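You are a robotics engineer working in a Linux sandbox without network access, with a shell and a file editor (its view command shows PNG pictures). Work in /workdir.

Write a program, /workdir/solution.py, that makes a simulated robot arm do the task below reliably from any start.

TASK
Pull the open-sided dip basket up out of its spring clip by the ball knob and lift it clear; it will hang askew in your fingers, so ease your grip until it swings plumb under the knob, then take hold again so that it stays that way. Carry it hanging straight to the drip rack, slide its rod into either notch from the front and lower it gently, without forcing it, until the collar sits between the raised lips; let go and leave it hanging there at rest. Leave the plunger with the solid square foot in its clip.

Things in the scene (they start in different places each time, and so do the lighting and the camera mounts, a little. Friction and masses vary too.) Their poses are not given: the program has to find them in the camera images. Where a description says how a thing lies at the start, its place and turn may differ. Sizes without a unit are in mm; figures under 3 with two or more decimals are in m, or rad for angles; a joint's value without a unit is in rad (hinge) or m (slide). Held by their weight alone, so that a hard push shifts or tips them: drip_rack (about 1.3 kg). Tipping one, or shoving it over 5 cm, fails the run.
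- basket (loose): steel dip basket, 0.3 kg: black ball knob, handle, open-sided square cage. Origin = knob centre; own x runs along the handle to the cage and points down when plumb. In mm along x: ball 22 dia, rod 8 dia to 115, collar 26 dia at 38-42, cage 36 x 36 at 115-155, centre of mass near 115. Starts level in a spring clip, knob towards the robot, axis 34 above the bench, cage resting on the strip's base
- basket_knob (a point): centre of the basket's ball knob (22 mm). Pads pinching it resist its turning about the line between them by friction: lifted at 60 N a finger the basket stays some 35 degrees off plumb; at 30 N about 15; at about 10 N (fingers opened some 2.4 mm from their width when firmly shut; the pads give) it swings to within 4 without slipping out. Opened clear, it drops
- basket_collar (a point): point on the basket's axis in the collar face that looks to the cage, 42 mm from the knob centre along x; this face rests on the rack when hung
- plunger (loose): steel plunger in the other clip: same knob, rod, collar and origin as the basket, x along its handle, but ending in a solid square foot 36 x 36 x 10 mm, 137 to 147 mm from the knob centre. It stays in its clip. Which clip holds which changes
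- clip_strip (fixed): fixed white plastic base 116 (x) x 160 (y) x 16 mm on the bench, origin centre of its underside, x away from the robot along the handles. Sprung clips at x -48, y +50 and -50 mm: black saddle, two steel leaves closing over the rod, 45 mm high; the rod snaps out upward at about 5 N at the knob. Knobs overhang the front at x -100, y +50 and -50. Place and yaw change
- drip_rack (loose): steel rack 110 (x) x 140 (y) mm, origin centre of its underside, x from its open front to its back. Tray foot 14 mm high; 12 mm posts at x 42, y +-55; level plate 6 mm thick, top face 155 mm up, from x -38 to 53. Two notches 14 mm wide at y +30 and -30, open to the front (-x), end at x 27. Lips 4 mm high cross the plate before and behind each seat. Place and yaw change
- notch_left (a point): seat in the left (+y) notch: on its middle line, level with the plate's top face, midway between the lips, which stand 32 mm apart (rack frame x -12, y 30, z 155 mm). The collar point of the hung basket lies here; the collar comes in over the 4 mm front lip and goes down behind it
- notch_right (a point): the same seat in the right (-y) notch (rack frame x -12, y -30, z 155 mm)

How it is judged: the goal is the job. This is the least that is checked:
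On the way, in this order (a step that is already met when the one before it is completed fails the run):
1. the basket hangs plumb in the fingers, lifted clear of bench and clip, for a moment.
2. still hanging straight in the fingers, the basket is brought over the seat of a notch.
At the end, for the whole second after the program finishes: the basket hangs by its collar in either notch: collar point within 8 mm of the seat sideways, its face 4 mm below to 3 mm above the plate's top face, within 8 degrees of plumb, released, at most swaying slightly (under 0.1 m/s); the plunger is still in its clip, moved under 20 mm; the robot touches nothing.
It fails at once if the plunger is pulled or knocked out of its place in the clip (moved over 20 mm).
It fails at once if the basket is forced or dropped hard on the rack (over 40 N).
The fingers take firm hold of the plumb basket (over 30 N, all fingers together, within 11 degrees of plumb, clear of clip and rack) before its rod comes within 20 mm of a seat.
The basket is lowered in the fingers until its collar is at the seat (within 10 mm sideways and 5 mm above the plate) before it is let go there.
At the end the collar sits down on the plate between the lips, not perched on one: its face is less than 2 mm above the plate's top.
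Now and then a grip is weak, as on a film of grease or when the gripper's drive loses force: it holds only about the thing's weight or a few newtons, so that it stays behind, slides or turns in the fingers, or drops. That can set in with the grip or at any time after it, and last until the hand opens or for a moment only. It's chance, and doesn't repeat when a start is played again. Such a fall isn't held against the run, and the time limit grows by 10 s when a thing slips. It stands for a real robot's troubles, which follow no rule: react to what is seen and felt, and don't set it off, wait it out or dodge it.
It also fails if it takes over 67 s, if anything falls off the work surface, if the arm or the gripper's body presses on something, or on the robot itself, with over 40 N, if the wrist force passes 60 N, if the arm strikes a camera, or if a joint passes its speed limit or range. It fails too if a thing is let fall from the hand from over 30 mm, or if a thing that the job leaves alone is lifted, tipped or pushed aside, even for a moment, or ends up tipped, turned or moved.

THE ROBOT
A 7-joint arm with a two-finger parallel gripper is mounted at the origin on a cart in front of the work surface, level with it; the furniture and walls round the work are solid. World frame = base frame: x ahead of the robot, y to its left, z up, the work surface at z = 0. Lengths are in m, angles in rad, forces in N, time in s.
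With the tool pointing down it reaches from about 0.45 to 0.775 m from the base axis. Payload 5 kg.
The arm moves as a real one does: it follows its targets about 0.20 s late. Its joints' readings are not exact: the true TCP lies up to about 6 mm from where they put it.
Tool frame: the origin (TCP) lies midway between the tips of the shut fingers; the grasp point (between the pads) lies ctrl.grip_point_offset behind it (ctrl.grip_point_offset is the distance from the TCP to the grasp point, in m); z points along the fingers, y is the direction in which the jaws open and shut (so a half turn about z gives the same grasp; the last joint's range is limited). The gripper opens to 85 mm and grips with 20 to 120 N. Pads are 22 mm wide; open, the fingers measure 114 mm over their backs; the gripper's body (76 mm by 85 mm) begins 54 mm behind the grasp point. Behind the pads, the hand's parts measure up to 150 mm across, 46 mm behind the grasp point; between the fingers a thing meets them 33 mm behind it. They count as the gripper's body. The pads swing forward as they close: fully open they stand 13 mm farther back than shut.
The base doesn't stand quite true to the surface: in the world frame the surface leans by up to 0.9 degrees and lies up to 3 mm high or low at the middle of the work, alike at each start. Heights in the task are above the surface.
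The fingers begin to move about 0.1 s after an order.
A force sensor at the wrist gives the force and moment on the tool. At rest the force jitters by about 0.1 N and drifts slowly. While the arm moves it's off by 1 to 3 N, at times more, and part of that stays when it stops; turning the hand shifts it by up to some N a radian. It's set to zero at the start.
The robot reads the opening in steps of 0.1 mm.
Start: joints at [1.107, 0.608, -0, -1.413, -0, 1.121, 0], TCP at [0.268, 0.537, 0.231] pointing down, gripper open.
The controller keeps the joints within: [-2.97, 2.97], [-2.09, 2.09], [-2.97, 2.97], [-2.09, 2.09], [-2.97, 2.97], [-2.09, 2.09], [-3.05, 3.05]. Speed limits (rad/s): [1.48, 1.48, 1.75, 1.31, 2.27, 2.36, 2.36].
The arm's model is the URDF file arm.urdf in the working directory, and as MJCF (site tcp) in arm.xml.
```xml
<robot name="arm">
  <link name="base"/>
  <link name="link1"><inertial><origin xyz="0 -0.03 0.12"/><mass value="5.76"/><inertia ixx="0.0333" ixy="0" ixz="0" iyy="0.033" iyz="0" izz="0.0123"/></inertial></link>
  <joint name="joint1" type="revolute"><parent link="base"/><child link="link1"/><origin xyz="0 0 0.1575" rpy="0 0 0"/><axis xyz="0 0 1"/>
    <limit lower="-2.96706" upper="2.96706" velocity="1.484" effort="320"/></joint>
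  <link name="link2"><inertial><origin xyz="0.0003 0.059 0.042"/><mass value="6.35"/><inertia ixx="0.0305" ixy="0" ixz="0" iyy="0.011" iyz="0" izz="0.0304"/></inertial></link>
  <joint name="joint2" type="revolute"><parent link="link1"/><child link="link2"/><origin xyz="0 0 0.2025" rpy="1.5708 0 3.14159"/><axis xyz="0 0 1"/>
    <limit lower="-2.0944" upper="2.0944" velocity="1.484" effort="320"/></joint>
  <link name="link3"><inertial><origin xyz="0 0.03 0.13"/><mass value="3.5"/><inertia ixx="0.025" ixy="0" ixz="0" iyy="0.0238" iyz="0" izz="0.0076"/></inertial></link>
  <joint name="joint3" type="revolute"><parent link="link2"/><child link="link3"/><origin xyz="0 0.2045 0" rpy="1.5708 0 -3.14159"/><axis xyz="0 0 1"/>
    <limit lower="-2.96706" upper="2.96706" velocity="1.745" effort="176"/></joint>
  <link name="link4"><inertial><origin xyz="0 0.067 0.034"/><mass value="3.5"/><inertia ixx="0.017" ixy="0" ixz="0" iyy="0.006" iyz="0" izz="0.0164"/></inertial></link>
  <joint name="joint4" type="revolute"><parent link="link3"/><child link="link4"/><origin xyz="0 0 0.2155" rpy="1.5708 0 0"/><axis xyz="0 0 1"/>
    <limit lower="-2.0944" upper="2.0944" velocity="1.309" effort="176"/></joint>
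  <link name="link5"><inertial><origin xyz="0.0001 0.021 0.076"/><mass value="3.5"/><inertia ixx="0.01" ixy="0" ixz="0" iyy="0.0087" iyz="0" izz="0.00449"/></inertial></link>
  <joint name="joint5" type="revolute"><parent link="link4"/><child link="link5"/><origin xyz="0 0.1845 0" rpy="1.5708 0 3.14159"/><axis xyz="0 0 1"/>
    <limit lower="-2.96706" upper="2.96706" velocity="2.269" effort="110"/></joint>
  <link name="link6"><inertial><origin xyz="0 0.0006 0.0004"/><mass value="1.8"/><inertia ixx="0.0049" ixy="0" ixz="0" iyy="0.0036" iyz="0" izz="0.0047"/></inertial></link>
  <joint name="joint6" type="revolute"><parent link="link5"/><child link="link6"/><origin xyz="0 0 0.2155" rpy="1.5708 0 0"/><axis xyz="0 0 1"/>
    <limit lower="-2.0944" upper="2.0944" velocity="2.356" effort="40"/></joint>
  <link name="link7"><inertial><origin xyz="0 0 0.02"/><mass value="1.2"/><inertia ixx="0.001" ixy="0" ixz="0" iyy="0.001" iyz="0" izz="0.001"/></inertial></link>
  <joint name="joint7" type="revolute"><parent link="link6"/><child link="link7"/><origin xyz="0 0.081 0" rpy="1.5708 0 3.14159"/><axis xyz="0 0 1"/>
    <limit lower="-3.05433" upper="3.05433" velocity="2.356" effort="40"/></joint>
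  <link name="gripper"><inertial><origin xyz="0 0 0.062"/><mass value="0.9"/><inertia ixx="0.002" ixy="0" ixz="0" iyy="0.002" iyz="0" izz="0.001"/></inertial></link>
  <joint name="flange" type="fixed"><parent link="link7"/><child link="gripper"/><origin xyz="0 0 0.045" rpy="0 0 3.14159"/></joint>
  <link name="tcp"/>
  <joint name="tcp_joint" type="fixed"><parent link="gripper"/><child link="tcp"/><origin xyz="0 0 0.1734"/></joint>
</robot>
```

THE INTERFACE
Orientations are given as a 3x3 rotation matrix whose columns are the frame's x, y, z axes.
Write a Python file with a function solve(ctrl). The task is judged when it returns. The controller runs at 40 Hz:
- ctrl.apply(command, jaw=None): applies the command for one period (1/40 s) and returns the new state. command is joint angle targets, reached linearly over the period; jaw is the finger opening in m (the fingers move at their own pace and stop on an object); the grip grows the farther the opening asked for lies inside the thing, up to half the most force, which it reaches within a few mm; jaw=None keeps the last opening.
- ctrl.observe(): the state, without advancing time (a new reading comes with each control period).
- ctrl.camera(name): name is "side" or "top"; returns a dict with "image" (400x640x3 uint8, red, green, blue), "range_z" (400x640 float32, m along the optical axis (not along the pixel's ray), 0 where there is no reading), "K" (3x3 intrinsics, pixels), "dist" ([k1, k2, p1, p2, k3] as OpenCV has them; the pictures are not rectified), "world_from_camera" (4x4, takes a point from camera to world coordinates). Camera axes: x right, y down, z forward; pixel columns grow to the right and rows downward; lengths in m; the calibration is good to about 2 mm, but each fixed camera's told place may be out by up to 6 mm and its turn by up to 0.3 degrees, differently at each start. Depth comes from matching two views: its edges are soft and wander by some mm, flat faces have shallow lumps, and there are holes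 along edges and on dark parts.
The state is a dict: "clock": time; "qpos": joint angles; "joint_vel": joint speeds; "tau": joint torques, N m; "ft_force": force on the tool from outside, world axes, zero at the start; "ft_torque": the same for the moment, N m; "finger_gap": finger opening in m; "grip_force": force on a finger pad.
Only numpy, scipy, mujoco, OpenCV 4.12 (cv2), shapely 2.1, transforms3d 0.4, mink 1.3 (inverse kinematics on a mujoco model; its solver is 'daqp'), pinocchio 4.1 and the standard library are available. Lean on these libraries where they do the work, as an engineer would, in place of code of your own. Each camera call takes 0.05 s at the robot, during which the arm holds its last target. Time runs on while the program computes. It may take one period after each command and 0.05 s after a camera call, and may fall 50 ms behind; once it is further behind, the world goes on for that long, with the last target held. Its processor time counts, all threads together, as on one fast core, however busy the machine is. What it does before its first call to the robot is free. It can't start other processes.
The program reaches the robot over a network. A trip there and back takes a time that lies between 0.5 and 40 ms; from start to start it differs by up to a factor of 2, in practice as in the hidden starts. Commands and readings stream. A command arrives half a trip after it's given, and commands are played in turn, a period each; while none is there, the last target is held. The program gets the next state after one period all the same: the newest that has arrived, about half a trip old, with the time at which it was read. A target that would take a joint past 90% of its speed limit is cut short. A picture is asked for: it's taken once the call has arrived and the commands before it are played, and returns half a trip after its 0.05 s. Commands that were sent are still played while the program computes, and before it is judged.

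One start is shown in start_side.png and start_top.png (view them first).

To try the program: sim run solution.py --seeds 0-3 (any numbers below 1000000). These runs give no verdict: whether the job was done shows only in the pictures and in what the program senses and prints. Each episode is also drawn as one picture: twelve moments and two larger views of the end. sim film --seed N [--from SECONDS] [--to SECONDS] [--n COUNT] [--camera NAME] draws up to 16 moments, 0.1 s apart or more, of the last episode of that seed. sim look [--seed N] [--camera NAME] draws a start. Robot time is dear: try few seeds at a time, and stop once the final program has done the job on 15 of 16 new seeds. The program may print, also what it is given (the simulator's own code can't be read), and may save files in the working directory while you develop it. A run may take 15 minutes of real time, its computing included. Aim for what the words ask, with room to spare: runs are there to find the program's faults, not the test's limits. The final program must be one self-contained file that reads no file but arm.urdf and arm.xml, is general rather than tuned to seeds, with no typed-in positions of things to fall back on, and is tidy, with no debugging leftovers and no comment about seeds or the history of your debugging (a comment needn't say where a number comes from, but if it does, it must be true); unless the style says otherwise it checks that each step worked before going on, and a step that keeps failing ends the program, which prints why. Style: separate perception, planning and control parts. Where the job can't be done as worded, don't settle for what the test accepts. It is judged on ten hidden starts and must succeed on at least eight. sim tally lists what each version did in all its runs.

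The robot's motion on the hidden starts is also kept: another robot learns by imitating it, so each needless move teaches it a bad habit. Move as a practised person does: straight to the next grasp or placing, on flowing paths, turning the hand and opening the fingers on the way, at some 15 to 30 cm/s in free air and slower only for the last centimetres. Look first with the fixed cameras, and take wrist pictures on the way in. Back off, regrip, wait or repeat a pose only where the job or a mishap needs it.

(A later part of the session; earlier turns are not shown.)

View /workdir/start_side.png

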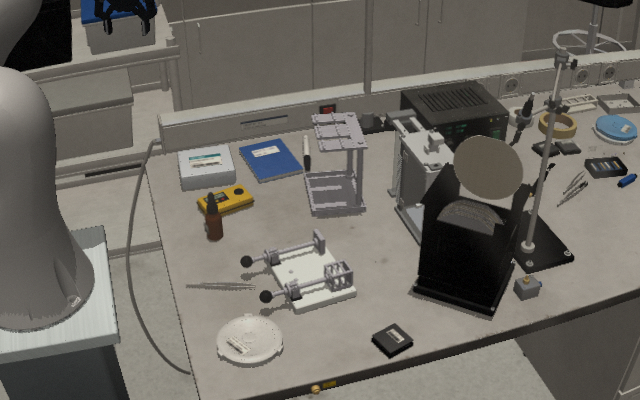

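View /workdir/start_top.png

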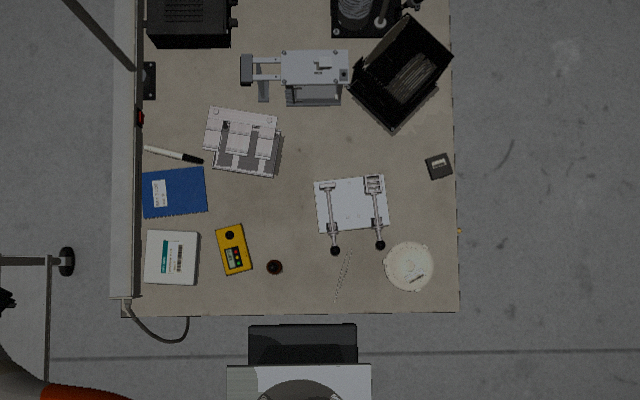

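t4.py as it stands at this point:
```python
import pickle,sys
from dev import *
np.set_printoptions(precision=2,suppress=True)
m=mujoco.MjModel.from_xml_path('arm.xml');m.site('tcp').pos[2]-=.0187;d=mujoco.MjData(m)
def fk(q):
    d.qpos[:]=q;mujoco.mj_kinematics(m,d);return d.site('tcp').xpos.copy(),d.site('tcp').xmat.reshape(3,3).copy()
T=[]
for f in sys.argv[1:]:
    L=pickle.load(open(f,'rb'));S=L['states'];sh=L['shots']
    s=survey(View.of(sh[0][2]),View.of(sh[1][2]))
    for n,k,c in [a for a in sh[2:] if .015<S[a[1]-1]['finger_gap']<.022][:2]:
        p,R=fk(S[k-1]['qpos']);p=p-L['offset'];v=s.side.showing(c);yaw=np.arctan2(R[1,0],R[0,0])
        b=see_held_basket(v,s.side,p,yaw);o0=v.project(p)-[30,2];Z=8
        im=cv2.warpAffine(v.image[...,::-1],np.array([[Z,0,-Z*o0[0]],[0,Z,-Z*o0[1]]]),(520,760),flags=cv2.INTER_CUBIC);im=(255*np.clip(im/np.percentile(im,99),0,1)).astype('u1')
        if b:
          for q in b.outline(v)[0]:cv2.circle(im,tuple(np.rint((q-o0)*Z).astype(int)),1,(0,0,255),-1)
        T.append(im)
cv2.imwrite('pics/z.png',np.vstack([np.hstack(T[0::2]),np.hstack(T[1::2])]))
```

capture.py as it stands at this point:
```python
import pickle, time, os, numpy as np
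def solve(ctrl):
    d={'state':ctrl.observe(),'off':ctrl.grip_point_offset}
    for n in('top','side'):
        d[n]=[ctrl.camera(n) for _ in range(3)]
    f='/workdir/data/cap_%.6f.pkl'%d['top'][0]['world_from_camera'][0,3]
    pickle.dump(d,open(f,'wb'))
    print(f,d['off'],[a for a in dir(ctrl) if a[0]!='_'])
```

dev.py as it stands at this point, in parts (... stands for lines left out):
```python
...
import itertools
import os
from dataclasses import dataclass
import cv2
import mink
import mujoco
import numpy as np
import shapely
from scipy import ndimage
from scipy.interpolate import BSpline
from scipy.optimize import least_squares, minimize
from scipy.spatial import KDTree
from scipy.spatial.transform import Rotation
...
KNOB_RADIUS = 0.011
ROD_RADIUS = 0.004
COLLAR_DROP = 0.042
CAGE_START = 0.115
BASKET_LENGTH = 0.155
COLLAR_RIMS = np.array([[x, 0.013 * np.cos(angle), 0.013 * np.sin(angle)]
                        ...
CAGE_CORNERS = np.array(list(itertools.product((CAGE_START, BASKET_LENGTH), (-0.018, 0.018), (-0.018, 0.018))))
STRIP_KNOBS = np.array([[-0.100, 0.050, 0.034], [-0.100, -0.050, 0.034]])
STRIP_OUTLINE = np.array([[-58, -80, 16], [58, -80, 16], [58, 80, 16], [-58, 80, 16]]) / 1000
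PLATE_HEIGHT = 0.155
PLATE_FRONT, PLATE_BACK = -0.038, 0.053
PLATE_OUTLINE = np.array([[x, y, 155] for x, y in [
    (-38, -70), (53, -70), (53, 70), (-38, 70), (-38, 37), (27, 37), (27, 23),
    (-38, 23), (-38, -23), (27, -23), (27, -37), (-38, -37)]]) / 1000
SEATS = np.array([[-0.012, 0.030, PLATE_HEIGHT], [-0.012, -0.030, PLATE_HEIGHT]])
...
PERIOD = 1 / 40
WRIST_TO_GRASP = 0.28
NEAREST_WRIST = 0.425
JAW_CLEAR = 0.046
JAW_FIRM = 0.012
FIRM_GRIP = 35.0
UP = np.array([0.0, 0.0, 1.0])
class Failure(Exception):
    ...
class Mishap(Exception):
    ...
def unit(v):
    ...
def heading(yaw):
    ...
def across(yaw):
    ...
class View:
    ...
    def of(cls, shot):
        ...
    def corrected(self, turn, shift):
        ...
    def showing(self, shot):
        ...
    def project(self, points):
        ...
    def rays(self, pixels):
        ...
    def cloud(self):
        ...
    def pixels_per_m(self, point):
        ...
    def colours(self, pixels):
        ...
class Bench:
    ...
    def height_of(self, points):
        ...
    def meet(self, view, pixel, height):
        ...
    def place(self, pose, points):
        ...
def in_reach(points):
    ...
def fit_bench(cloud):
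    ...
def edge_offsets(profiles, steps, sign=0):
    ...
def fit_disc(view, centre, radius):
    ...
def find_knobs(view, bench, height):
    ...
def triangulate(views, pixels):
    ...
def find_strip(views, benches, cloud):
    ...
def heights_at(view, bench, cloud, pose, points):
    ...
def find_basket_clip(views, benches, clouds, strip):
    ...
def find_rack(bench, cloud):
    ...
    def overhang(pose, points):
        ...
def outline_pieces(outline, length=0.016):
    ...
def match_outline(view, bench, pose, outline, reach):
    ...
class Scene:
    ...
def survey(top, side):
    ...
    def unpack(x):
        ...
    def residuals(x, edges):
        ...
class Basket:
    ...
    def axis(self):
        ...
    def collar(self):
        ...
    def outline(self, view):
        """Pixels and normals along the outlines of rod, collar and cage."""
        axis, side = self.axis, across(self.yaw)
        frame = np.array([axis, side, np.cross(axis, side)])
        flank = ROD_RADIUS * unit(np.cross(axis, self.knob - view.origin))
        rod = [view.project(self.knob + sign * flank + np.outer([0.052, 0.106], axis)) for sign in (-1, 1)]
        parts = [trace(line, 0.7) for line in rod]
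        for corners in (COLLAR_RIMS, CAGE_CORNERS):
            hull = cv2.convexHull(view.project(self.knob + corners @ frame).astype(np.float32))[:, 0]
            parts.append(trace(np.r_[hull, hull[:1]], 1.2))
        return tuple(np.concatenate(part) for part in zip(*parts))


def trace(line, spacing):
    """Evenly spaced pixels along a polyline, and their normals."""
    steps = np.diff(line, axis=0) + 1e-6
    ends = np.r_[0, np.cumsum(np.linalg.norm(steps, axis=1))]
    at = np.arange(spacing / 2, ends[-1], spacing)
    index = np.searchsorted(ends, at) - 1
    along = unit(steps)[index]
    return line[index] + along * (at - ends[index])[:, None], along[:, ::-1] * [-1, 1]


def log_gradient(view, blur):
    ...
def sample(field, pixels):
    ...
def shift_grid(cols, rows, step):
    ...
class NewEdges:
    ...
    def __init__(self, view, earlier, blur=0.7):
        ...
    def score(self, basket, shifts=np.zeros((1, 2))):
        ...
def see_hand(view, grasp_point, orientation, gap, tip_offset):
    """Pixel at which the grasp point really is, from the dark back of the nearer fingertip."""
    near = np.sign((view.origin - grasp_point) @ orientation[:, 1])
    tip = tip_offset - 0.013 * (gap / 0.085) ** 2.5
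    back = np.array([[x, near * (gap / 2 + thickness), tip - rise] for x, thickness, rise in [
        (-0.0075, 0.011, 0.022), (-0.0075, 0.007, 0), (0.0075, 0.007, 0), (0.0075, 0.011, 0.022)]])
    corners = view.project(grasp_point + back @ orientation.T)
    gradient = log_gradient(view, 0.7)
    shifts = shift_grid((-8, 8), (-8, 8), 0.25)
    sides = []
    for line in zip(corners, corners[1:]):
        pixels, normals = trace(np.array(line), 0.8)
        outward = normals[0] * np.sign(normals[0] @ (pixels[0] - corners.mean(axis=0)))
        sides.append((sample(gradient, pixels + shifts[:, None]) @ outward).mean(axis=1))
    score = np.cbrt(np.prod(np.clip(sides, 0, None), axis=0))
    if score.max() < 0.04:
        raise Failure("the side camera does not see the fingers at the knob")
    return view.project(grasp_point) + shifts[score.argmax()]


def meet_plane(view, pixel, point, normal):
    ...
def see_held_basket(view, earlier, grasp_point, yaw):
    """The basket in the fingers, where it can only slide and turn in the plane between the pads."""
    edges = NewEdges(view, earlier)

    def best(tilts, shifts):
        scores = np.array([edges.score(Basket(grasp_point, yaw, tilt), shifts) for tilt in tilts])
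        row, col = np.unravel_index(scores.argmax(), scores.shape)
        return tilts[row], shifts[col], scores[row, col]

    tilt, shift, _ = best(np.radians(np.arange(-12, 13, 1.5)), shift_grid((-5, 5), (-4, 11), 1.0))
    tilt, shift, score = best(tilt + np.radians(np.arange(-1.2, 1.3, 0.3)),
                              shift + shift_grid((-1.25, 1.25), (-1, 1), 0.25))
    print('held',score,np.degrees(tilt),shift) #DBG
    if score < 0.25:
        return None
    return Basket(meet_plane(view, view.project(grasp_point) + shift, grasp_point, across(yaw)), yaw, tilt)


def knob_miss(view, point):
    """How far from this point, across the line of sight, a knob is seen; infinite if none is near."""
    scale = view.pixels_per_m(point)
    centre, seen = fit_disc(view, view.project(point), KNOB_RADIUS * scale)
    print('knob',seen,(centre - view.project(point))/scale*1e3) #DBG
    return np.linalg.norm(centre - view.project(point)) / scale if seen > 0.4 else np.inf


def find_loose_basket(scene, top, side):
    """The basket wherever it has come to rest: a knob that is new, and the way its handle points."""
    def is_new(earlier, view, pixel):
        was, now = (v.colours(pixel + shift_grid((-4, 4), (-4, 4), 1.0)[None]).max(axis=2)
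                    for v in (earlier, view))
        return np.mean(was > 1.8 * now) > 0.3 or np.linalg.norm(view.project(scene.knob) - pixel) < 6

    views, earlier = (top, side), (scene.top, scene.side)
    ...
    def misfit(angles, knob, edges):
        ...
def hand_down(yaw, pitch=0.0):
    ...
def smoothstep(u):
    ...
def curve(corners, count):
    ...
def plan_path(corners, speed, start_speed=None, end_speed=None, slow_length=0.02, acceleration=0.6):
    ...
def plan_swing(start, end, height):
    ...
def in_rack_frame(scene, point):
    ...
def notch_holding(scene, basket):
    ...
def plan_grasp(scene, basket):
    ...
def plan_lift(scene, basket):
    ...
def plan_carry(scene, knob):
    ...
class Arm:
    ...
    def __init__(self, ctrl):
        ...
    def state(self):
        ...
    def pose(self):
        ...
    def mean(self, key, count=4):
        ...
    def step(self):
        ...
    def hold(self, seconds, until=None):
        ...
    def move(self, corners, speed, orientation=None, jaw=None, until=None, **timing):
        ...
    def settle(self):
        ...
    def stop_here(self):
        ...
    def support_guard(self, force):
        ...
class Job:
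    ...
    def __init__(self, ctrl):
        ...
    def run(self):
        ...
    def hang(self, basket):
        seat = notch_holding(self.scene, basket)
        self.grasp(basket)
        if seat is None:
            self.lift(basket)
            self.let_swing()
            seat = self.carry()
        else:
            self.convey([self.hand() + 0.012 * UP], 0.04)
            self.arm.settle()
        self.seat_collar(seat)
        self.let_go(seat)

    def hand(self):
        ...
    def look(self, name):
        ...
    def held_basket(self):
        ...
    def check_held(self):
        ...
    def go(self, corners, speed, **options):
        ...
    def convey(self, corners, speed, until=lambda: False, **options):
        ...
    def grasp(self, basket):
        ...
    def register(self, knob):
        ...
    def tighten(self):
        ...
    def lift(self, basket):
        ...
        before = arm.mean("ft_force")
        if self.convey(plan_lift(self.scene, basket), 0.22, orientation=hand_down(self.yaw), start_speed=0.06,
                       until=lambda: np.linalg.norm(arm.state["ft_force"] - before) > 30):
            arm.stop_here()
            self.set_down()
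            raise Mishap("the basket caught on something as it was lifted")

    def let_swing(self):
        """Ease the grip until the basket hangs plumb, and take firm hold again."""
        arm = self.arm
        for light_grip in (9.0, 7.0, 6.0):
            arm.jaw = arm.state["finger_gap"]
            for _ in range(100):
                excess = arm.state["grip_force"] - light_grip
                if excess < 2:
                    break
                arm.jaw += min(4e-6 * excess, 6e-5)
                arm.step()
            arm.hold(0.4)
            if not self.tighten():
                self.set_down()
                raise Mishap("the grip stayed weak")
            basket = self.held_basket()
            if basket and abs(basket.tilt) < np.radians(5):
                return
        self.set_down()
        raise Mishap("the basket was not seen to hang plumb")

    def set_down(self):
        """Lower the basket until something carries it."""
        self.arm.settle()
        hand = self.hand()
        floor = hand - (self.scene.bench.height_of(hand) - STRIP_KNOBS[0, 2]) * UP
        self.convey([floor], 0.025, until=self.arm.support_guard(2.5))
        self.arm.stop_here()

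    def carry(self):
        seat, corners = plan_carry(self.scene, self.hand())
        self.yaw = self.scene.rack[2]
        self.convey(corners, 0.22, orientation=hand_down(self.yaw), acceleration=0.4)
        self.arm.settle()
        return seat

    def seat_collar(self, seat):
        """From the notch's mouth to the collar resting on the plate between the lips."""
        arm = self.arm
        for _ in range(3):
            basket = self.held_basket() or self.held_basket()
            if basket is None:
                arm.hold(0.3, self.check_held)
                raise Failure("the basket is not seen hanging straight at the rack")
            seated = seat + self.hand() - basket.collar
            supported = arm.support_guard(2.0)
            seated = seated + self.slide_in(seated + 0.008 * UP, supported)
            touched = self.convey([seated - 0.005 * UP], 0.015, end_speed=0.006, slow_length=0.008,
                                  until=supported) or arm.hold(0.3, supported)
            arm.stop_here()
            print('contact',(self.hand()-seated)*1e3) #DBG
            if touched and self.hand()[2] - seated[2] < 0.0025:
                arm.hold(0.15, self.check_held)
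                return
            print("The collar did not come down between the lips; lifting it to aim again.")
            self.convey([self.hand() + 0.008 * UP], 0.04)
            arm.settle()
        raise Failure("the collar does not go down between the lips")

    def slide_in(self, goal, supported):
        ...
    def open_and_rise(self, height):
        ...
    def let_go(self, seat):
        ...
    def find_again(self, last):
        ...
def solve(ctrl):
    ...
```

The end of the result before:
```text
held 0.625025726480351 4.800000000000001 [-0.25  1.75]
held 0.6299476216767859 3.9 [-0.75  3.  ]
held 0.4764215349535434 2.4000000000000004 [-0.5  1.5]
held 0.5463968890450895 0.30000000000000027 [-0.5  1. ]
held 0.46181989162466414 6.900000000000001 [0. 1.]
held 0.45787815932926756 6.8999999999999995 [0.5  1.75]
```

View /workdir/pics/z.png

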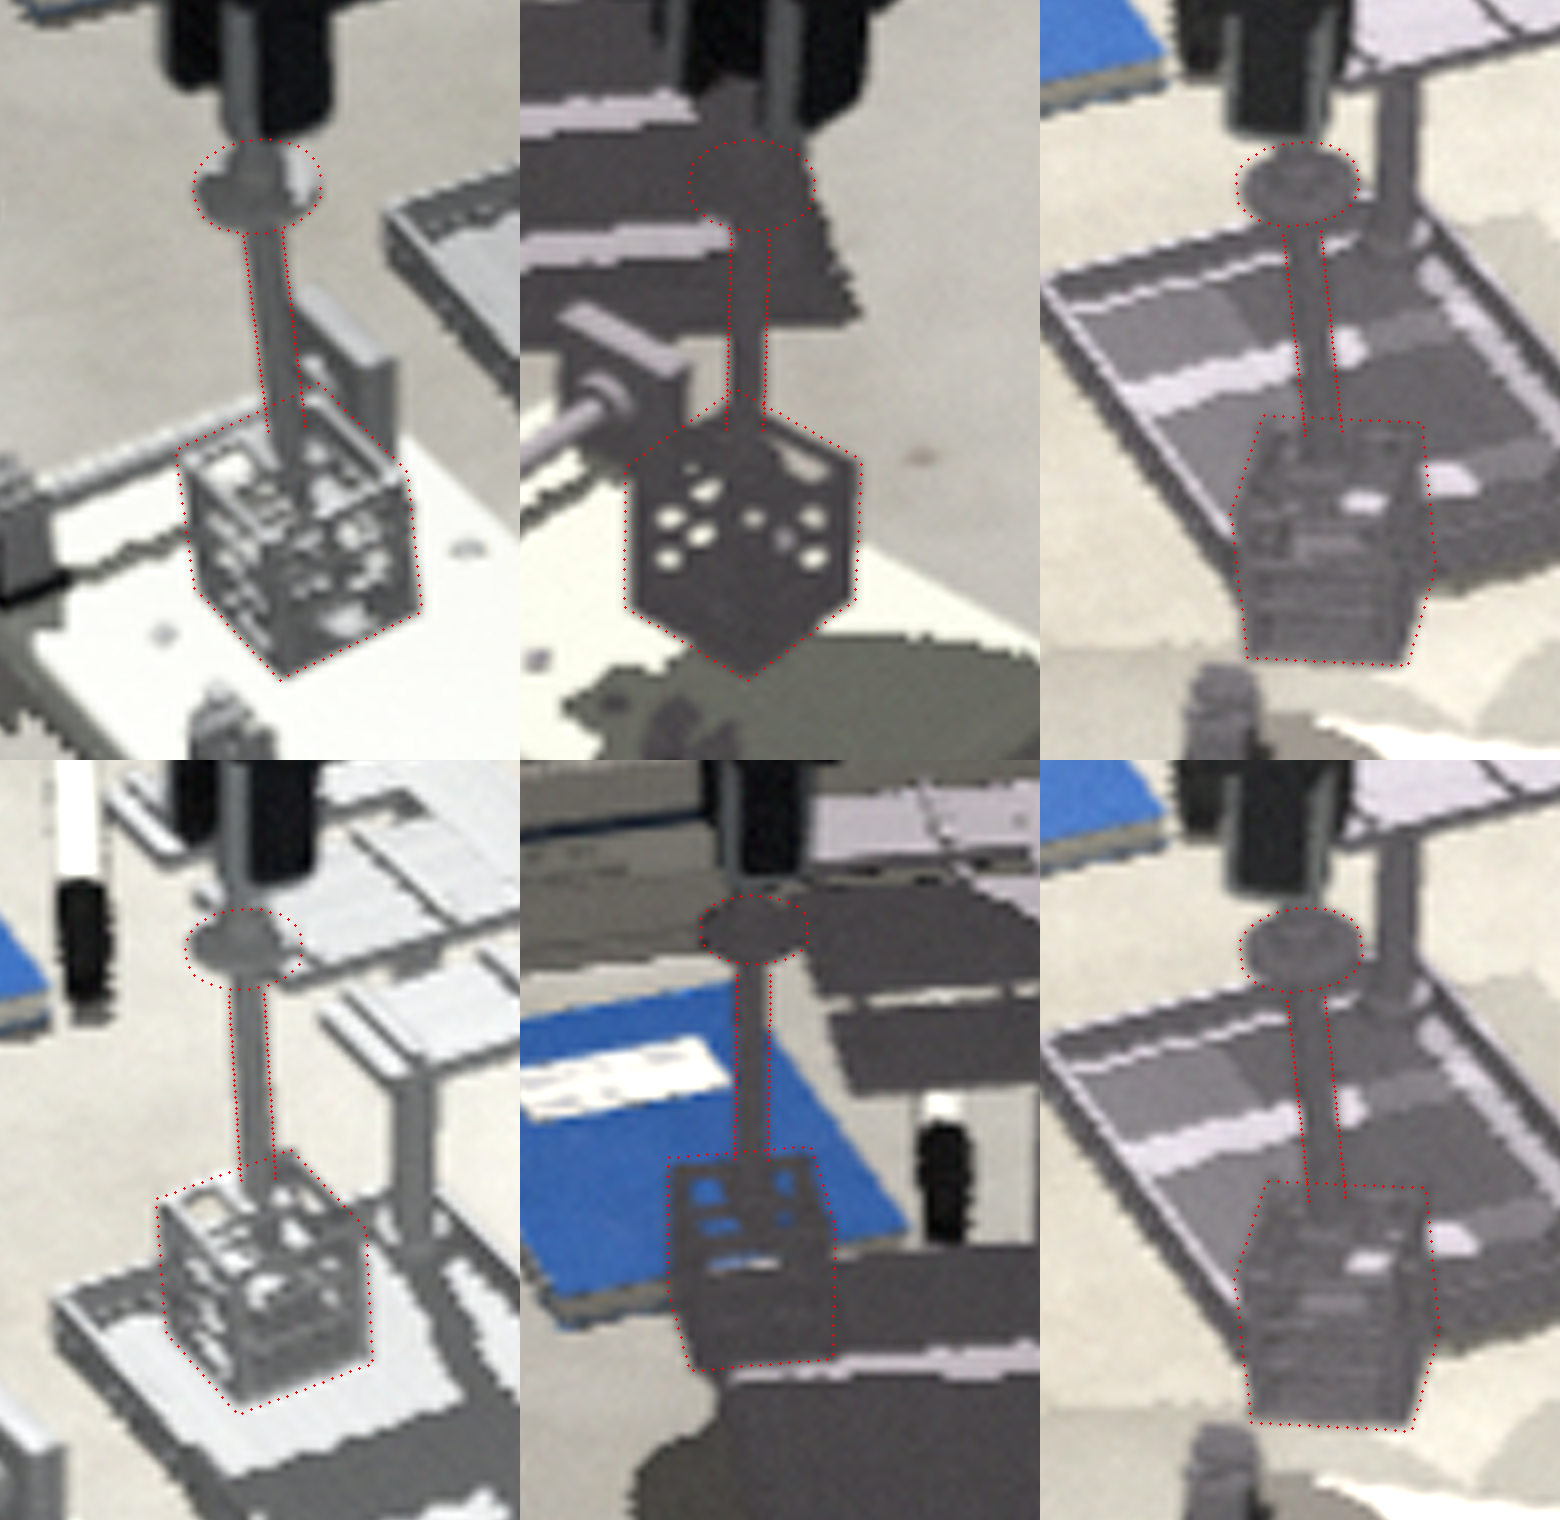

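```bash
cd /workdir; cat > ed.py <<'E'
s=open('dev.py').read()
def rep(a,b):
    global s
    assert s.count(a)==1,(s.count(a),a);s=s.replace(a,b)
def between(a,b,t):
    global s
    i=s.index(a);j=s.index(b,i);s=s[:i]+t+s[j:]
def save():open('dev.py','w').write(s)
E
python - <<'E'
from ed import *
between("    edges = NewEdges(view, earlier)\n","def knob_miss",'''    edges = NewEdges(view, earlier)
    tilts, shifts = np.radians(np.arange(-12, 13, 1.5)), shift_grid((-5, 5), (-4, 11), 1.0)
    scores = np.array([edges.score(Basket(grasp_point, yaw, tilt), shifts) for tilt in tilts])
    print('score %.2f'%scores.max(),end=' ') #DBG
    if scores.max() < 0.25:
        return None
    row, col = np.unravel_index(scores.argmax(), scores.shape)
    tilt, pixel = tilts[row], view.project(grasp_point) + shifts[col]

    def estimate():
        return Basket(meet_plane(view, pixel, grasp_point, across(yaw)), yaw, tilt)

    steps = np.arange(-2.25, 2.3, 0.25)
    for _ in range(3):
        basket = estimate()
        pixels, normals = basket.outline(view)
        offsets, strength = edge_offsets(view.colours(pixels[:, None] + normals[:, None] * steps[:, None]), steps)
        is_new = np.linalg.norm(sample(edges.change, (pixels + normals * offsets[:, None])[None])[0], axis=1) > 0.02
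        weight = is_new * (np.abs(offsets) < 1.7) * strength / (strength + 4)
        end, swung = (view.project(basket.knob + 0.1 * Basket(basket.knob, yaw, tilt + turn).axis) - pixel
                      for turn in (0, 0.01))
        leverage = (pixels - pixel) @ end / (end @ end) * (normals @ (swung - end))
        # Unknowns: the knob's shift, the turn about it, and how much fatter the basket looks.
        design = np.c_[normals, leverage, np.ones(len(pixels))]
        change = least_squares(lambda x: np.r_[weight * (design @ x - offsets), 0.2 * x], np.zeros(4),
                               loss="cauchy", f_scale=0.3).x
        pixel, tilt = pixel + change[:2], tilt + 0.01 * change[2]
    print('tilt %.1f'%np.degrees(tilt),(estimate().knob-grasp_point)@np.c_[heading(yaw),UP]*1e3,'fat %.2f'%change[3]) #DBG
    return estimate()


''')
rep('''        parts = [trace(line, 0.7) for line in rod]''','''        parts = [trace(line, 0.7, np.mean(rod, axis=(0, 1))) for line in rod]''')
rep("hull[:1]], 1.2))","hull[:1]], 1.2, hull.mean(axis=0)))")
rep("Pixels and normals along","Pixels and outward normals along")
rep('''def trace(line, spacing):
    """Evenly spaced pixels along a polyline, and their normals."""''','''def trace(line, spacing, inside):
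    """Evenly spaced pixels along a polyline, and their normals pointing away from the inside."""''')
rep('''    return line[index] + along * (at - ends[index])[:, None], along[:, ::-1] * [-1, 1]''','''    pixels, normals = line[index] + along * (at - ends[index])[:, None], along[:, ::-1] * [-1, 1]
    return pixels, normals * np.sign(np.sum(normals * (pixels - inside), axis=1, keepdims=True))''')
rep('''trace(np.array(line), 0.8)
        outward = normals[0] * np.sign(normals[0] @ (pixels[0] - corners.mean(axis=0)))
''','''trace(np.array(line), 0.8, corners.mean(axis=0))
''');rep("@ outward).mean","@ normals[0]).mean")
rep("    if score.max() < 0.04:","    print('finger %.2f'%score.max(),end=' ') #DBG\n    if score.max() < 0.04:")
between("    def let_swing","    def set_down",'''    def let_swing(self):
        """Ease the grip until the basket hangs plumb and take firm hold again; returns the tilt left.

        The grip is eased briskly so that the basket swings through plumb. That unwinds the pads,
        whose twist would otherwise draw it askew again as they tighten.
        """
        arm = self.arm
        for light_grip in (9.5, 8.0, 7.0):
            firm_gap = arm.state["finger_gap"]
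            for arm.jaw in firm_gap + np.linspace(0, 0.0018, 14):
                arm.step()
            arm.hold(0.1)
            for _ in range(28):
                arm.jaw += np.clip(6e-6 * (arm.state["grip_force"] - light_grip), -6e-5, 6e-5)
                arm.step()
            if not self.tighten():
                self.set_down()
                raise Mishap("the grip stayed weak")
            arm.hold(0.1)
            basket = self.held_basket()
            if basket and abs(basket.tilt) < np.radians(7):
                return basket.tilt
        self.set_down()
        raise Mishap("the basket was not seen to hang plumb")

''')
rep("            self.let_swing()\n            seat = self.carry()","            seat = self.carry(self.let_swing())")
rep("    def carry(self):\n",'    def carry(self, tilt):\n        """Take the basket to the mouth of a notch, pitching the hand to cancel its tilt."""\n')
rep("orientation=hand_down(self.yaw), acceleration=0.4","orientation=hand_down(self.yaw, tilt), acceleration=0.4")
rep('''seated + 0.008 * UP, supported)
            touched = self.convey([seated - 0.005 * UP], 0.015, end_speed=0.006, slow_length=0.008,
                                  until=supported) or arm.hold(0.3, supported)''','''seated + 0.007 * UP, supported)
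            touched = self.convey([seated - 0.005 * UP], 0.012, end_speed=0.004, slow_length=0.008,
                                  until=supported) or arm.hold(0.3, supported)''')
save()
E
python t4.py data/r_375527.pkl data/r_390808.pkl data/r_391640.pkl;cat dev.py log.py > exp.py; sim run exp.py --seeds 0,1,4,5,6
```

```text
score 0.61 tilt 4.6 [-0.12 -3.48] fat -0.05
score 0.62 tilt 3.6 [-0.94 -4.45] fat -0.13
score 0.47 tilt 2.4 [-1.09 -3.15] fat -0.29
score 0.53 tilt 0.9 [-2.19 -3.58] fat -0.08
score 0.46 tilt 5.9 [ 1.55 -3.13] fat -0.06
score 0.45 tilt 6.4 [ 1.63 -2.83] fat -0.01
seed 0: ran (18.09 s, 0.54 s of it while the program computed)
  peaks (forces smoothed over 0.04 s; joint_speed as a share of its limit): {'wrist_N': 6.43, 'joint_speed': 0.45}
  printed:
    finger 0.49 aside -3.907500000000001 offset [ 1.76 -4.96 -3.42] yaw -0.39077259268276765
    score 0.35 tilt -5.6 [ 2.4  -5.25] fat -0.11
    score 0.43 tilt 1.9 [ 2.2  -6.18] fat -0.13
    contact [-0.08 -0.02 -0.74]
    knob 1.0 [-1.06  0.51]
    The basket hangs in the rack.
    data/r_389627.pkl grasp:0 register:161 tighten:205 lift:228 let_swing:300 tighten:346 carry:366 seat_collar:444 let_go:565
seed 1: ran (20.22 s, 0.52 s of it while the program computed)
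  peaks (forces smoothed over 0.04 s; joint_speed as a share of its limit): {'wrist_N': 6.38, 'joint_speed': 0.44}
  printed:
    finger 0.55 aside -7.293000000000001 offset [ 2.16 -7.    0.6 ] yaw 0.2097017150488938
    score 0.54 tilt -9.6 [ 0.89 -7.66] fat -0.05
    score 0.53 tilt -6.4 [ 1.26 -7.  ] fat 0.03
    score 0.45 tilt -1.3 [ 0.23 -5.83] fat -0.09
    contact [-0.07  0.01 -0.17]
    knob 1.0 [-0.2  0.2]
    The basket hangs in the rack.
    data/r_389430.pkl grasp:0 register:175 tighten:212 lift:235 let_swing:307 tighten:353 tighten:419 carry:439 seat_collar:523 let_go:644
seed 4: ran (17.85 s, 0.52 s of it while the program computed)
  peaks (forces smoothed over 0.04 s; joint_speed as a share of its limit): {'wrist_N': 6.42, 'joint_speed': 0.48}
  printed:
    finger 0.31 aside -1.6875000000000016 offset [ 4.99 -4.52  0.83] yaw -0.4835989276453163
    score 0.50 tilt -4.0 [ 1.9  -4.86] fat -0.02
    score 0.54 tilt 1.6 [ 1.81 -5.69] fat -0.06
    contact [-0.08 -0.   -0.61]
    knob 0.975 [-0.94  0.26]
    The basket hangs in the rack.
    data/r_391640.pkl grasp:0 register:159 tighten:210 lift:233 let_swing:305 tighten:351 carry:371 seat_collar:432 let_go:553
seed 5: ran (18.22 s, 0.47 s of it while the program computed)
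  peaks (forces smoothed over 0.04 s; joint_speed as a share of its limit): {'wrist_N': 6.45, 'joint_speed': 0.45}
  printed:
    finger 0.50 aside -1.1325000000000016 offset [ 3.62 -1.71 -1.75] yaw -0.15591513509578725
    score 0.63 tilt -3.6 [ 0.89 -4.54] fat -0.15
    score 0.63 tilt 1.4 [ 1.18 -5.65] fat -0.09
    contact [-0.12 -0.01 -0.57]
    knob 0.975 [-1.53 -0.3 ]
    The basket hangs in the rack.
    data/r_365879.pkl grasp:0 register:163 tighten:211 lift:234 let_swing:306 tighten:352 carry:372 seat_collar:451 let_go:572
seed 6: ran (18.22 s, 0.46 s of it while the program computed)
  peaks (forces smoothed over 0.04 s; joint_speed as a share of its limit): {'wrist_N': 6.65, 'joint_speed': 0.43}
  printed:
    finger 0.56 aside -5.295000000000001 offset [-0.89 -5.29 -1.26] yaw 0.00777498961275902
    score 0.52 tilt -4.0 [-0.25 -5.69] fat 0.01
    score 0.46 tilt 1.8 [-0.46 -7.33] fat 0.07
    contact [-0.09  0.   -1.79]
    knob 1.0 [-0.9  -0.22]
    The basket hangs in the rack.
    data/r_373652.pkl grasp:0 register:166 tighten:206 lift:229 let_swing:301 tighten:347 carry:367 seat_collar:435 let_go:570
seed 0 drawn, picture: /workdir/pics/film_18_0.png
seed 1 drawn, picture: /workdir/pics/film_18_1.png
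seed 4 drawn, picture: /workdir/pics/film_18_4.png
seed 5 drawn, picture: /workdir/pics/film_18_5.png
seed 6 drawn, picture: /workdir/pics/film_18_6.png
5 run
```

```bash
cd /workdir; python - <<'E'
from ed import *
rep("0.0018, 14)","0.0018, 22)")
rep("range(28)","range(22)")
rep("hand_down(self.yaw, tilt)","hand_down(self.yaw, 0.7 * tilt)")
save()
E
cat dev.py log.py > exp.py; sim run exp.py --seeds 1,7-13 | grep -v drawn
cat > t5.py <<'E'
import pickle,sys,numpy as np
for f in sys.argv[1:]:
    L=pickle.load(open(f,'rb'));S=L['states'];m=dict(L['marks'][::-1])
    print(' '.join('%d'%(s['ft_torque'][1]*100) for s in S[m['let_swing']-10:m['carry']+10]))
E
python t5.py $(ls -t data/r_*|head -8|tac)
```

```text
seed 1: ran (18.6 s, 0.62 s of it while the program computed)
  peaks (forces smoothed over 0.04 s; joint_speed as a share of its limit): {'wrist_N': 6.63, 'joint_speed': 0.44}
  printed:
    finger 0.55 aside -7.293000000000001 offset [ 2.17 -6.97  0.58] yaw 0.2097017150488938
    score 0.56 tilt -1.1 [ 0.55 -5.55] fat 0.09
    score 0.48 tilt -0.1 [ 0.06 -3.64] fat -0.03
    contact [-0.07 -0.05 -0.17]
    knob 1.0 [-0.75  0.35]
    The basket hangs in the rack.
    data/r_389430.pkl grasp:0 register:175 tighten:212 lift:235 let_swing:307 tighten:355 carry:375 seat_collar:459 let_go:579
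seed 7: ran (18.64 s, 0.51 s of it while the program computed)
  peaks (forces smoothed over 0.04 s; joint_speed as a share of its limit): {'wrist_N': 6.68, 'joint_speed': 0.46}
  printed:
    finger 0.46 aside -4.462500000000001 offset [ 2.85 -5.03 -1.44] yaw -0.17039065262456532
    score 0.66 tilt -4.2 [ 0.07 -6.75] fat -0.16
    score 0.48 tilt -0.6 [-1.82 -7.53] fat -0.19
    contact [-0.11 -0.03 -0.63]
    knob 1.0 [-0.38 -0.31]
    The basket hangs in the rack.
    data/r_390770.pkl grasp:0 register:170 tighten:212 lift:235 let_swing:307 tighten:355 carry:375 seat_collar:459 let_go:585
seed 8: ran (17.35 s, 0.45 s of it while the program computed)
  peaks (forces smoothed over 0.04 s; joint_speed as a share of its limit): {'wrist_N': 6.53, 'joint_speed': 0.41}
  printed:
    finger 0.27 aside 0.0 offset [ 1.79 -0.19 -2.08] yaw -0.10454886281281905
    score 0.40 tilt -1.4 [ 0.57 -3.21] fat -0.12
    score 0.48 tilt 0.6 [ 1.05 -3.99] fat -0.00
    contact [-0.09 -0.02  0.16]
    knob 1.0 [-0.95 -0.61]
    The basket hangs in the rack.
    data/r_364800.pkl grasp:0 register:154 tighten:202 lift:225 let_swing:297 tighten:345 carry:365 seat_collar:423 let_go:538
seed 9: ran (18.39 s, 0.63 s of it while the program computed)
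  peaks (forces smoothed over 0.04 s; joint_speed as a share of its limit): {'wrist_N': 6.16, 'joint_speed': 0.46}
  printed:
    finger 0.32 aside -7.071000000000001 offset [-0.04 -7.32 -0.34] yaw 0.23890156743459445
    score 0.51 tilt -2.7 [ 0.65 -5.13] fat 0.03
    score 0.53 tilt -0.1 [-0.06 -5.31] fat -0.04
    contact [-0.05 -0.01 -1.8 ]
    knob 1.0 [-0.43 -0.42]
    The basket hangs in the rack.
    data/r_363497.pkl grasp:0 register:169 tighten:206 lift:229 let_swing:301 tighten:349 carry:369 seat_collar:438 let_go:574
seed 10: ran (1.72 s, 0.26 s of it while the program computed)
  peaks (forces smoothed over 0.04 s; joint_speed as a share of its limit): {'wrist_N': 0.02, 'joint_speed': 0.0}
  printed:
    Stopped: the two knobs on the clip strip were not found
    data/r_378467.pkl 
seed 11: ran (17.89 s, 0.49 s of it while the program computed)
  peaks (forces smoothed over 0.04 s; joint_speed as a share of its limit): {'wrist_N': 6.52, 'joint_speed': 0.43}
  printed:
    finger 0.33 aside -1.9650000000000014 offset [ 5.15 -1.84 -3.03] yaw 0.02324480132727813
    score 0.38 tilt -3.1 [-0.65 -2.7 ] fat -0.14
    score 0.37 tilt -0.9 [ 1.59 -5.83] fat -0.01
    contact [-0.08  0.02 -0.74]
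    knob 0.975 [-1.74 -0.33]
    The basket hangs in the rack.
    data/r_366970.pkl grasp:0 register:158 tighten:207 lift:230 let_swing:302 tighten:350 carry:370 seat_collar:434 let_go:558
seed 12: ran (18.89 s, 0.53 s of it while the program computed)
  peaks (forces smoothed over 0.04 s; joint_speed as a share of its limit): {'wrist_N': 6.63, 'joint_speed': 0.41}
  printed:
    finger 0.53 aside -7.681500000000001 offset [ 2.81 -7.39 -0.22] yaw 0.12439753251101648
    score 0.65 tilt -1.4 [ 0.39 -4.59] fat -0.14
    score 0.54 tilt 0.9 [-1.07 -3.34] fat -0.04
    contact [-0.09 -0.02 -0.4 ]
    knob 1.0 [-0.83  0.29]
    The basket hangs in the rack.
    data/r_370450.pkl grasp:0 register:182 tighten:219 lift:242 let_swing:314 tighten:362 carry:382 seat_collar:471 let_go:594
seed 13: ran (19.02 s, 0.67 s of it while the program computed)
  peaks (forces smoothed over 0.04 s; joint_speed as a share of its limit): {'wrist_N': 6.65, 'joint_speed': 0.39}
  printed:
    finger 0.49 aside -4.462500000000001 offset [ 1.46 -4.46 -2.02] yaw 0.006325850779653086
    score 0.67 tilt -1.8 [ 1.68 -4.86] fat -0.20
    score 0.38 tilt 1.2 [ 0.83 -5.04] fat -0.03
    contact [-0.02 -0.03 -1.51]
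    knob 1.0 [-0.69 -0.04]
    The basket hangs in the rack.
    data/r_389757.pkl grasp:0 register:168 tighten:209 lift:232 let_swing:304 tighten:352 carry:372 seat_collar:462 let_go:594
8 run
23 23 22 23 24 24 24 26 26 26 27 27 27 28 29 29 29 26 23 16 12 10 7 5 2 0 -1 -1 1 3 8 14 18 22 25 26 25 26 26 24 22 15 6 -1 -5 -8 -12 -13 -16 -16 -17 -16 -15 -14 -8 -4 2 6 9 10 14 13 14 14 13 12 7 0 -10 -19 -27 -27 -20 -10 6 16 19 17 -9 -9 -6 -2 0 3 5 5 4 1
18 20 23 26 28 27 27 29 27 26 25 26 25 28 27 28 31 27 24 21 18 14 11 6 6 4 3 4 5 7 9 13 16 18 22 24 24 24 25 23 21 17 11 4 -2 -9 -11 -14 -16 -16 -16 -15 -14 -10 -6 -1 3 7 10 14 15 15 16 14 13 10 5 -2 -11 -21 -26 -28 -20 -12 2 4 5 7 6 2 -2 -6 -9 -8 -7 -4 -1 0
21 19 19 19 20 19 21 22 22 22 22 22 22 24 24 24 24 21 21 17 15 14 10 7 4 0 -4 -7 -8 -7 -2 3 9 17 23 26 26 26 26 24 24 18 11 1 -1 -4 -8 -12 -14 -17 -17 -19 -20 -19 -18 -14 -8 -1 3 5 7 9 11 14 18 20 18 11 -1 -16 -27 -31 -26 -14 1 13 16 14 -11 -10 -8 -4 0 1 2 0 0 -2
21 22 23 24 25 25 25 26 26 25 26 25 27 27 28 27 30 24 22 13 18 13 9 9 7 2 1 1 3 5 8 13 16 19 21 23 23 23 25 23 21 15 8 2 -6 -12 -13 -16 -17 -17 -18 -17 -14 -11 -6 -3 2 6 11 13 14 15 14 13 12 10 3 -4 -15 -23 -27 -25 -17 -3 8 17 20 19 -10 -11 -9 -6 -3 1 3 5 3 4
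Traceback (most recent call last):
  File "/workdir/t5.py", line 4, in <module>
    print(' '.join('%d'%(s['ft_torque'][1]*100) for s in S[m['let_swing']-10:m['carry']+10]))
                                                           ~^^^^^^^^^^^^^
KeyError: 'let_swing'
```

```bash
cd /workdir; cat > capture.py <<'E'
import pickle
def solve(ctrl):
    sh=[(n,0,ctrl.camera(n)) for n in('top','side')]
    f='/workdir/data/c_%d.pkl'%(sh[0][2]['world_from_camera'][0,3]*1e6)
    pickle.dump({'shots':sh},open(f,'wb'));print(f)
E
sim run capture.py --seeds 20-43 | grep -E "^seed|pkl" | paste - - | awk '{print $2,$NF}' > data/names.txt
cat > t6.py <<'E'
import pickle,sys,glob
from dev import *
np.set_printoptions(precision=3,suppress=True,linewidth=200)
T=[]
for f in sorted(glob.glob('data/[cr]_*')):
    sh=pickle.load(open(f,'rb'))['shots'];V=[View.of(a[2]) for a in sh[:2]]
    try:
        s=survey(*V);b=Basket(s.knob,s.strip[2],np.pi/2);k=plan_lift(s,b)[-1];seat,c=plan_carry(s,k)
        print(f,s.strip,s.rack,'r %.3f'%np.linalg.norm(s.knob[:2]),'L' if s.knob[1]>s.plunger_knob[1] else 'R',*[(in_rack_frame(s,p)*1e3).astype(int) for p in(k,*c)])
    except Failure as e:
        print(f,e);row=[]
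        for v in V:
            be=fit_bench(v.cloud());im=cv2.resize(v.image[100:320,200:440,::-1],None,fx=3,fy=3).astype('u1')
            for p in find_knobs(v,be,.034):print('  ',p,be.meet(v,p,.034));cv2.circle(im,tuple(((p-[200,100])*3+1).astype(int)),3,(0,0,255),-1)
            row.append(im)
        T.append(np.hstack(row))
if T:cv2.imwrite('pics/z.png',np.vstack(T))
E
python t6.py
```

View /workdir/pics/z.png

```text
data/c_355879.pkl [ 0.527 -0.166 -0.146] [0.6   0.066 0.044] r 0.447 L [-113 -172  227] [-74 -28 229] [-54 -28 217]
data/c_360464.pkl [ 0.597 -0.133 -0.301] [ 0.561  0.091 -0.119] r 0.519 L [  32 -161  227] [-114  -28  229] [-54 -28 217]
data/c_360501.pkl [ 0.56  -0.172 -0.091] [ 0.542  0.035 -0.12 ] r 0.504 R [   4 -254  227] [-114  -28  230] [-54 -28 217]
data/c_360557.pkl [ 0.59  -0.143  0.212] [ 0.631  0.106 -0.085] r 0.546 R [ -43 -310  227] [-74 -28 230] [-54 -28 217]
data/c_361055.pkl [ 0.534 -0.066  0.621] [ 0.647  0.085 -0.118] r 0.509 R [ -90 -227  227] [-75 -28 229] [-55 -28 217]
data/c_362664.pkl [ 0.627 -0.094  0.088] [0.645 0.101 0.019] r 0.554 R [ -57 -246  227] [-74 -28 229] [-54 -28 217]
data/c_368435.pkl [ 0.577 -0.128  0.513] [0.553 0.107 0.017] r 0.484 L [ -38 -209  228] [-74 -28 229] [-54 -28 217]
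data/c_369040.pkl the two knobs on the clip strip were not found
   [390.484 213.636] [ 0.511 -0.198  0.032]
   [345.168 221.317] [ 0.494 -0.1    0.031]
   [230.057 250.291] [0.43  0.149 0.029]
   [326.169 152.634] [0.598 0.195 0.033]
   [254.711 179.071] [0.433 0.135 0.033]
   [226.763 196.892] [0.368 0.088 0.033]
   [317.047 247.987] [ 0.497 -0.107  0.036]
data/c_371332.pkl [ 0.578 -0.164 -0.351] [0.609 0.073 0.038] r 0.498 R [ -96 -266  227] [-74 -28 229] [-54 -28 217]
data/c_372768.pkl [ 0.532 -0.134 -0.245] [0.597 0.049 0.012] r 0.452 R [-118 -220  227] [-75 -28 229] [-55 -28 217]
data/c_372828.pkl [ 0.524 -0.109 -0.246] [ 0.579  0.083 -0.046] r 0.440 L [ -75 -137  227] [-75 -28 228] [-55 -28 217]
data/c_377800.pkl [ 0.575 -0.118  0.276] [0.643 0.112 0.105] r 0.530 R [-120 -277  227] [-74 -28 230] [-54 -28 217]
data/c_378469.pkl [ 0.517 -0.166  0.054] [0.605 0.054 0.025] r 0.432 L [-134 -168  227] [-74 -28 229] [-54 -28 217]
data/c_383441.pkl [ 0.565 -0.122 -0.436] [ 0.632  0.115 -0.032] r 0.496 L [ -77 -177  227] [-74 -29 228] [-54 -29 217]
data/c_384515.pkl [ 0.537 -0.188  0.423] [ 0.561  0.009 -0.193] r 0.463 L [ -46 -179  228] [-74 -28 229] [-54 -28 217]
data/c_388116.pkl [ 0.532 -0.111 -0.051] [0.551 0.099 0.163] r 0.438 L [ -81 -146  227] [-74 -28 228] [-54 -28 217]
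data/c_388415.pkl [ 0.494 -0.07   0.3  ] [ 0.633  0.081 -0.138] r 0.440 R [-130 -230  227] [-74 -29 228] [-54 -29 217]
data/c_389219.pkl [ 0.557 -0.099 -0.373] [0.616 0.097 0.139] r 0.459 R [-145 -209  227] [-73 -28 229] [-53 -28 217]
data/c_389914.pkl [ 0.546 -0.177 -0.23 ] [ 0.642  0.076 -0.197] r 0.472 L [ -83 -215  227] [-75 -28 229] [-55 -28 217]
data/c_390427.pkl [ 0.507 -0.065  0.248] [0.625 0.099 0.124] r 0.445 R [-169 -201  228] [-74 -28 229] [-54 -28 217]
data/c_391808.pkl [ 0.564 -0.081  0.251] [ 0.613  0.11  -0.029] r 0.458 L [ -96 -154  227] [-74 -28 228] [-54 -28 217]
data/c_393039.pkl [ 0.595 -0.097  0.14 ] [ 0.635  0.102 -0.073] r 0.528 R [ -53 -258  227] [-74 -28 230] [-54 -28 217]
data/c_393968.pkl [ 0.547 -0.134  0.189] [ 0.544  0.129 -0.082] r 0.501 R [   0 -320  227] [-75 -28 231] [-55 -28 217]
data/c_395922.pkl [ 0.604 -0.101  0.33 ] [0.607 0.096 0.114] r 0.501 L [ -75 -154  227] [-74 -28 229] [-54 -28 217]
data/r_363497.pkl [ 0.594 -0.161  0.239] [ 0.604  0.065 -0.125] r 0.504 L [ -36 -192  227] [-74 -29 228] [-54 -29 217]
data/r_364800.pkl [ 0.568 -0.088 -0.105] [0.592 0.097 0.041] r 0.475 L [ -64 -129  227] [-74 -28 228] [-54 -28 217]
data/r_365879.pkl [ 0.53  -0.07  -0.156] [ 0.637  0.101 -0.049] r 0.436 R [-143 -221  227] [-74 -28 228] [-54 -28 217]
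data/r_366970.pkl [ 0.558 -0.115  0.023] [0.574 0.101 0.072] r 0.461 L [ -68 -162  227] [-74 -28 229] [-54 -28 217]
data/r_370450.pkl [ 0.551 -0.166  0.124] [ 0.6    0.078 -0.014] r 0.512 R [ -78 -299  227] [-74 -28 230] [-54 -28 217]
data/r_373652.pkl [ 0.543 -0.17   0.008] [ 0.59   0.051 -0.091] r 0.459 L [ -71 -178  227] [-75 -28 229] [-55 -28 217]
data/r_375527.pkl [ 0.493 -0.076  0.274] [0.623 0.02  0.188] r 0.437 R [-181 -122  227] [-75 -28 227] [-55 -28 217]
data/r_378467.pkl the two knobs on the clip strip were not found
   [317.195 228.774] [ 0.454 -0.056  0.038]
   [223.134 240.157] [0.435 0.149 0.037]
   [360.487 243.282] [ 0.42  -0.15   0.039]
data/r_389430.pkl [ 0.513 -0.121  0.21 ] [ 0.589  0.08  -0.142] r 0.466 R [ -66 -269  227] [-74 -28 229] [-54 -28 217]
data/r_389627.pkl [ 0.528 -0.088 -0.391] [0.534 0.13  0.143] r 0.428 R [ -95 -238  227] [-73 -28 229] [-53 -28 216]
data/r_389757.pkl [ 0.612 -0.071  0.006] [0.565 0.133 0.007] r 0.527 R [   6 -254  227] [-114  -28  230] [-54 -28 217]
data/r_390770.pkl [ 0.512 -0.123 -0.17 ] [0.597 0.095 0.201] r 0.434 R [-182 -229  227] [-74 -28 229] [-54 -28 217]
data/r_390808.pkl [ 0.542 -0.074  0.56 ] [ 0.578  0.127 -0.087] r 0.513 R [ -19 -265  228] [-74 -27 231] [-54 -27 217]
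data/r_391640.pkl [ 0.537 -0.156 -0.484] [0.592 0.058 0.15 ] r 0.475 L [ -89 -138  227] [-74 -28 228] [-54 -28 217]
```

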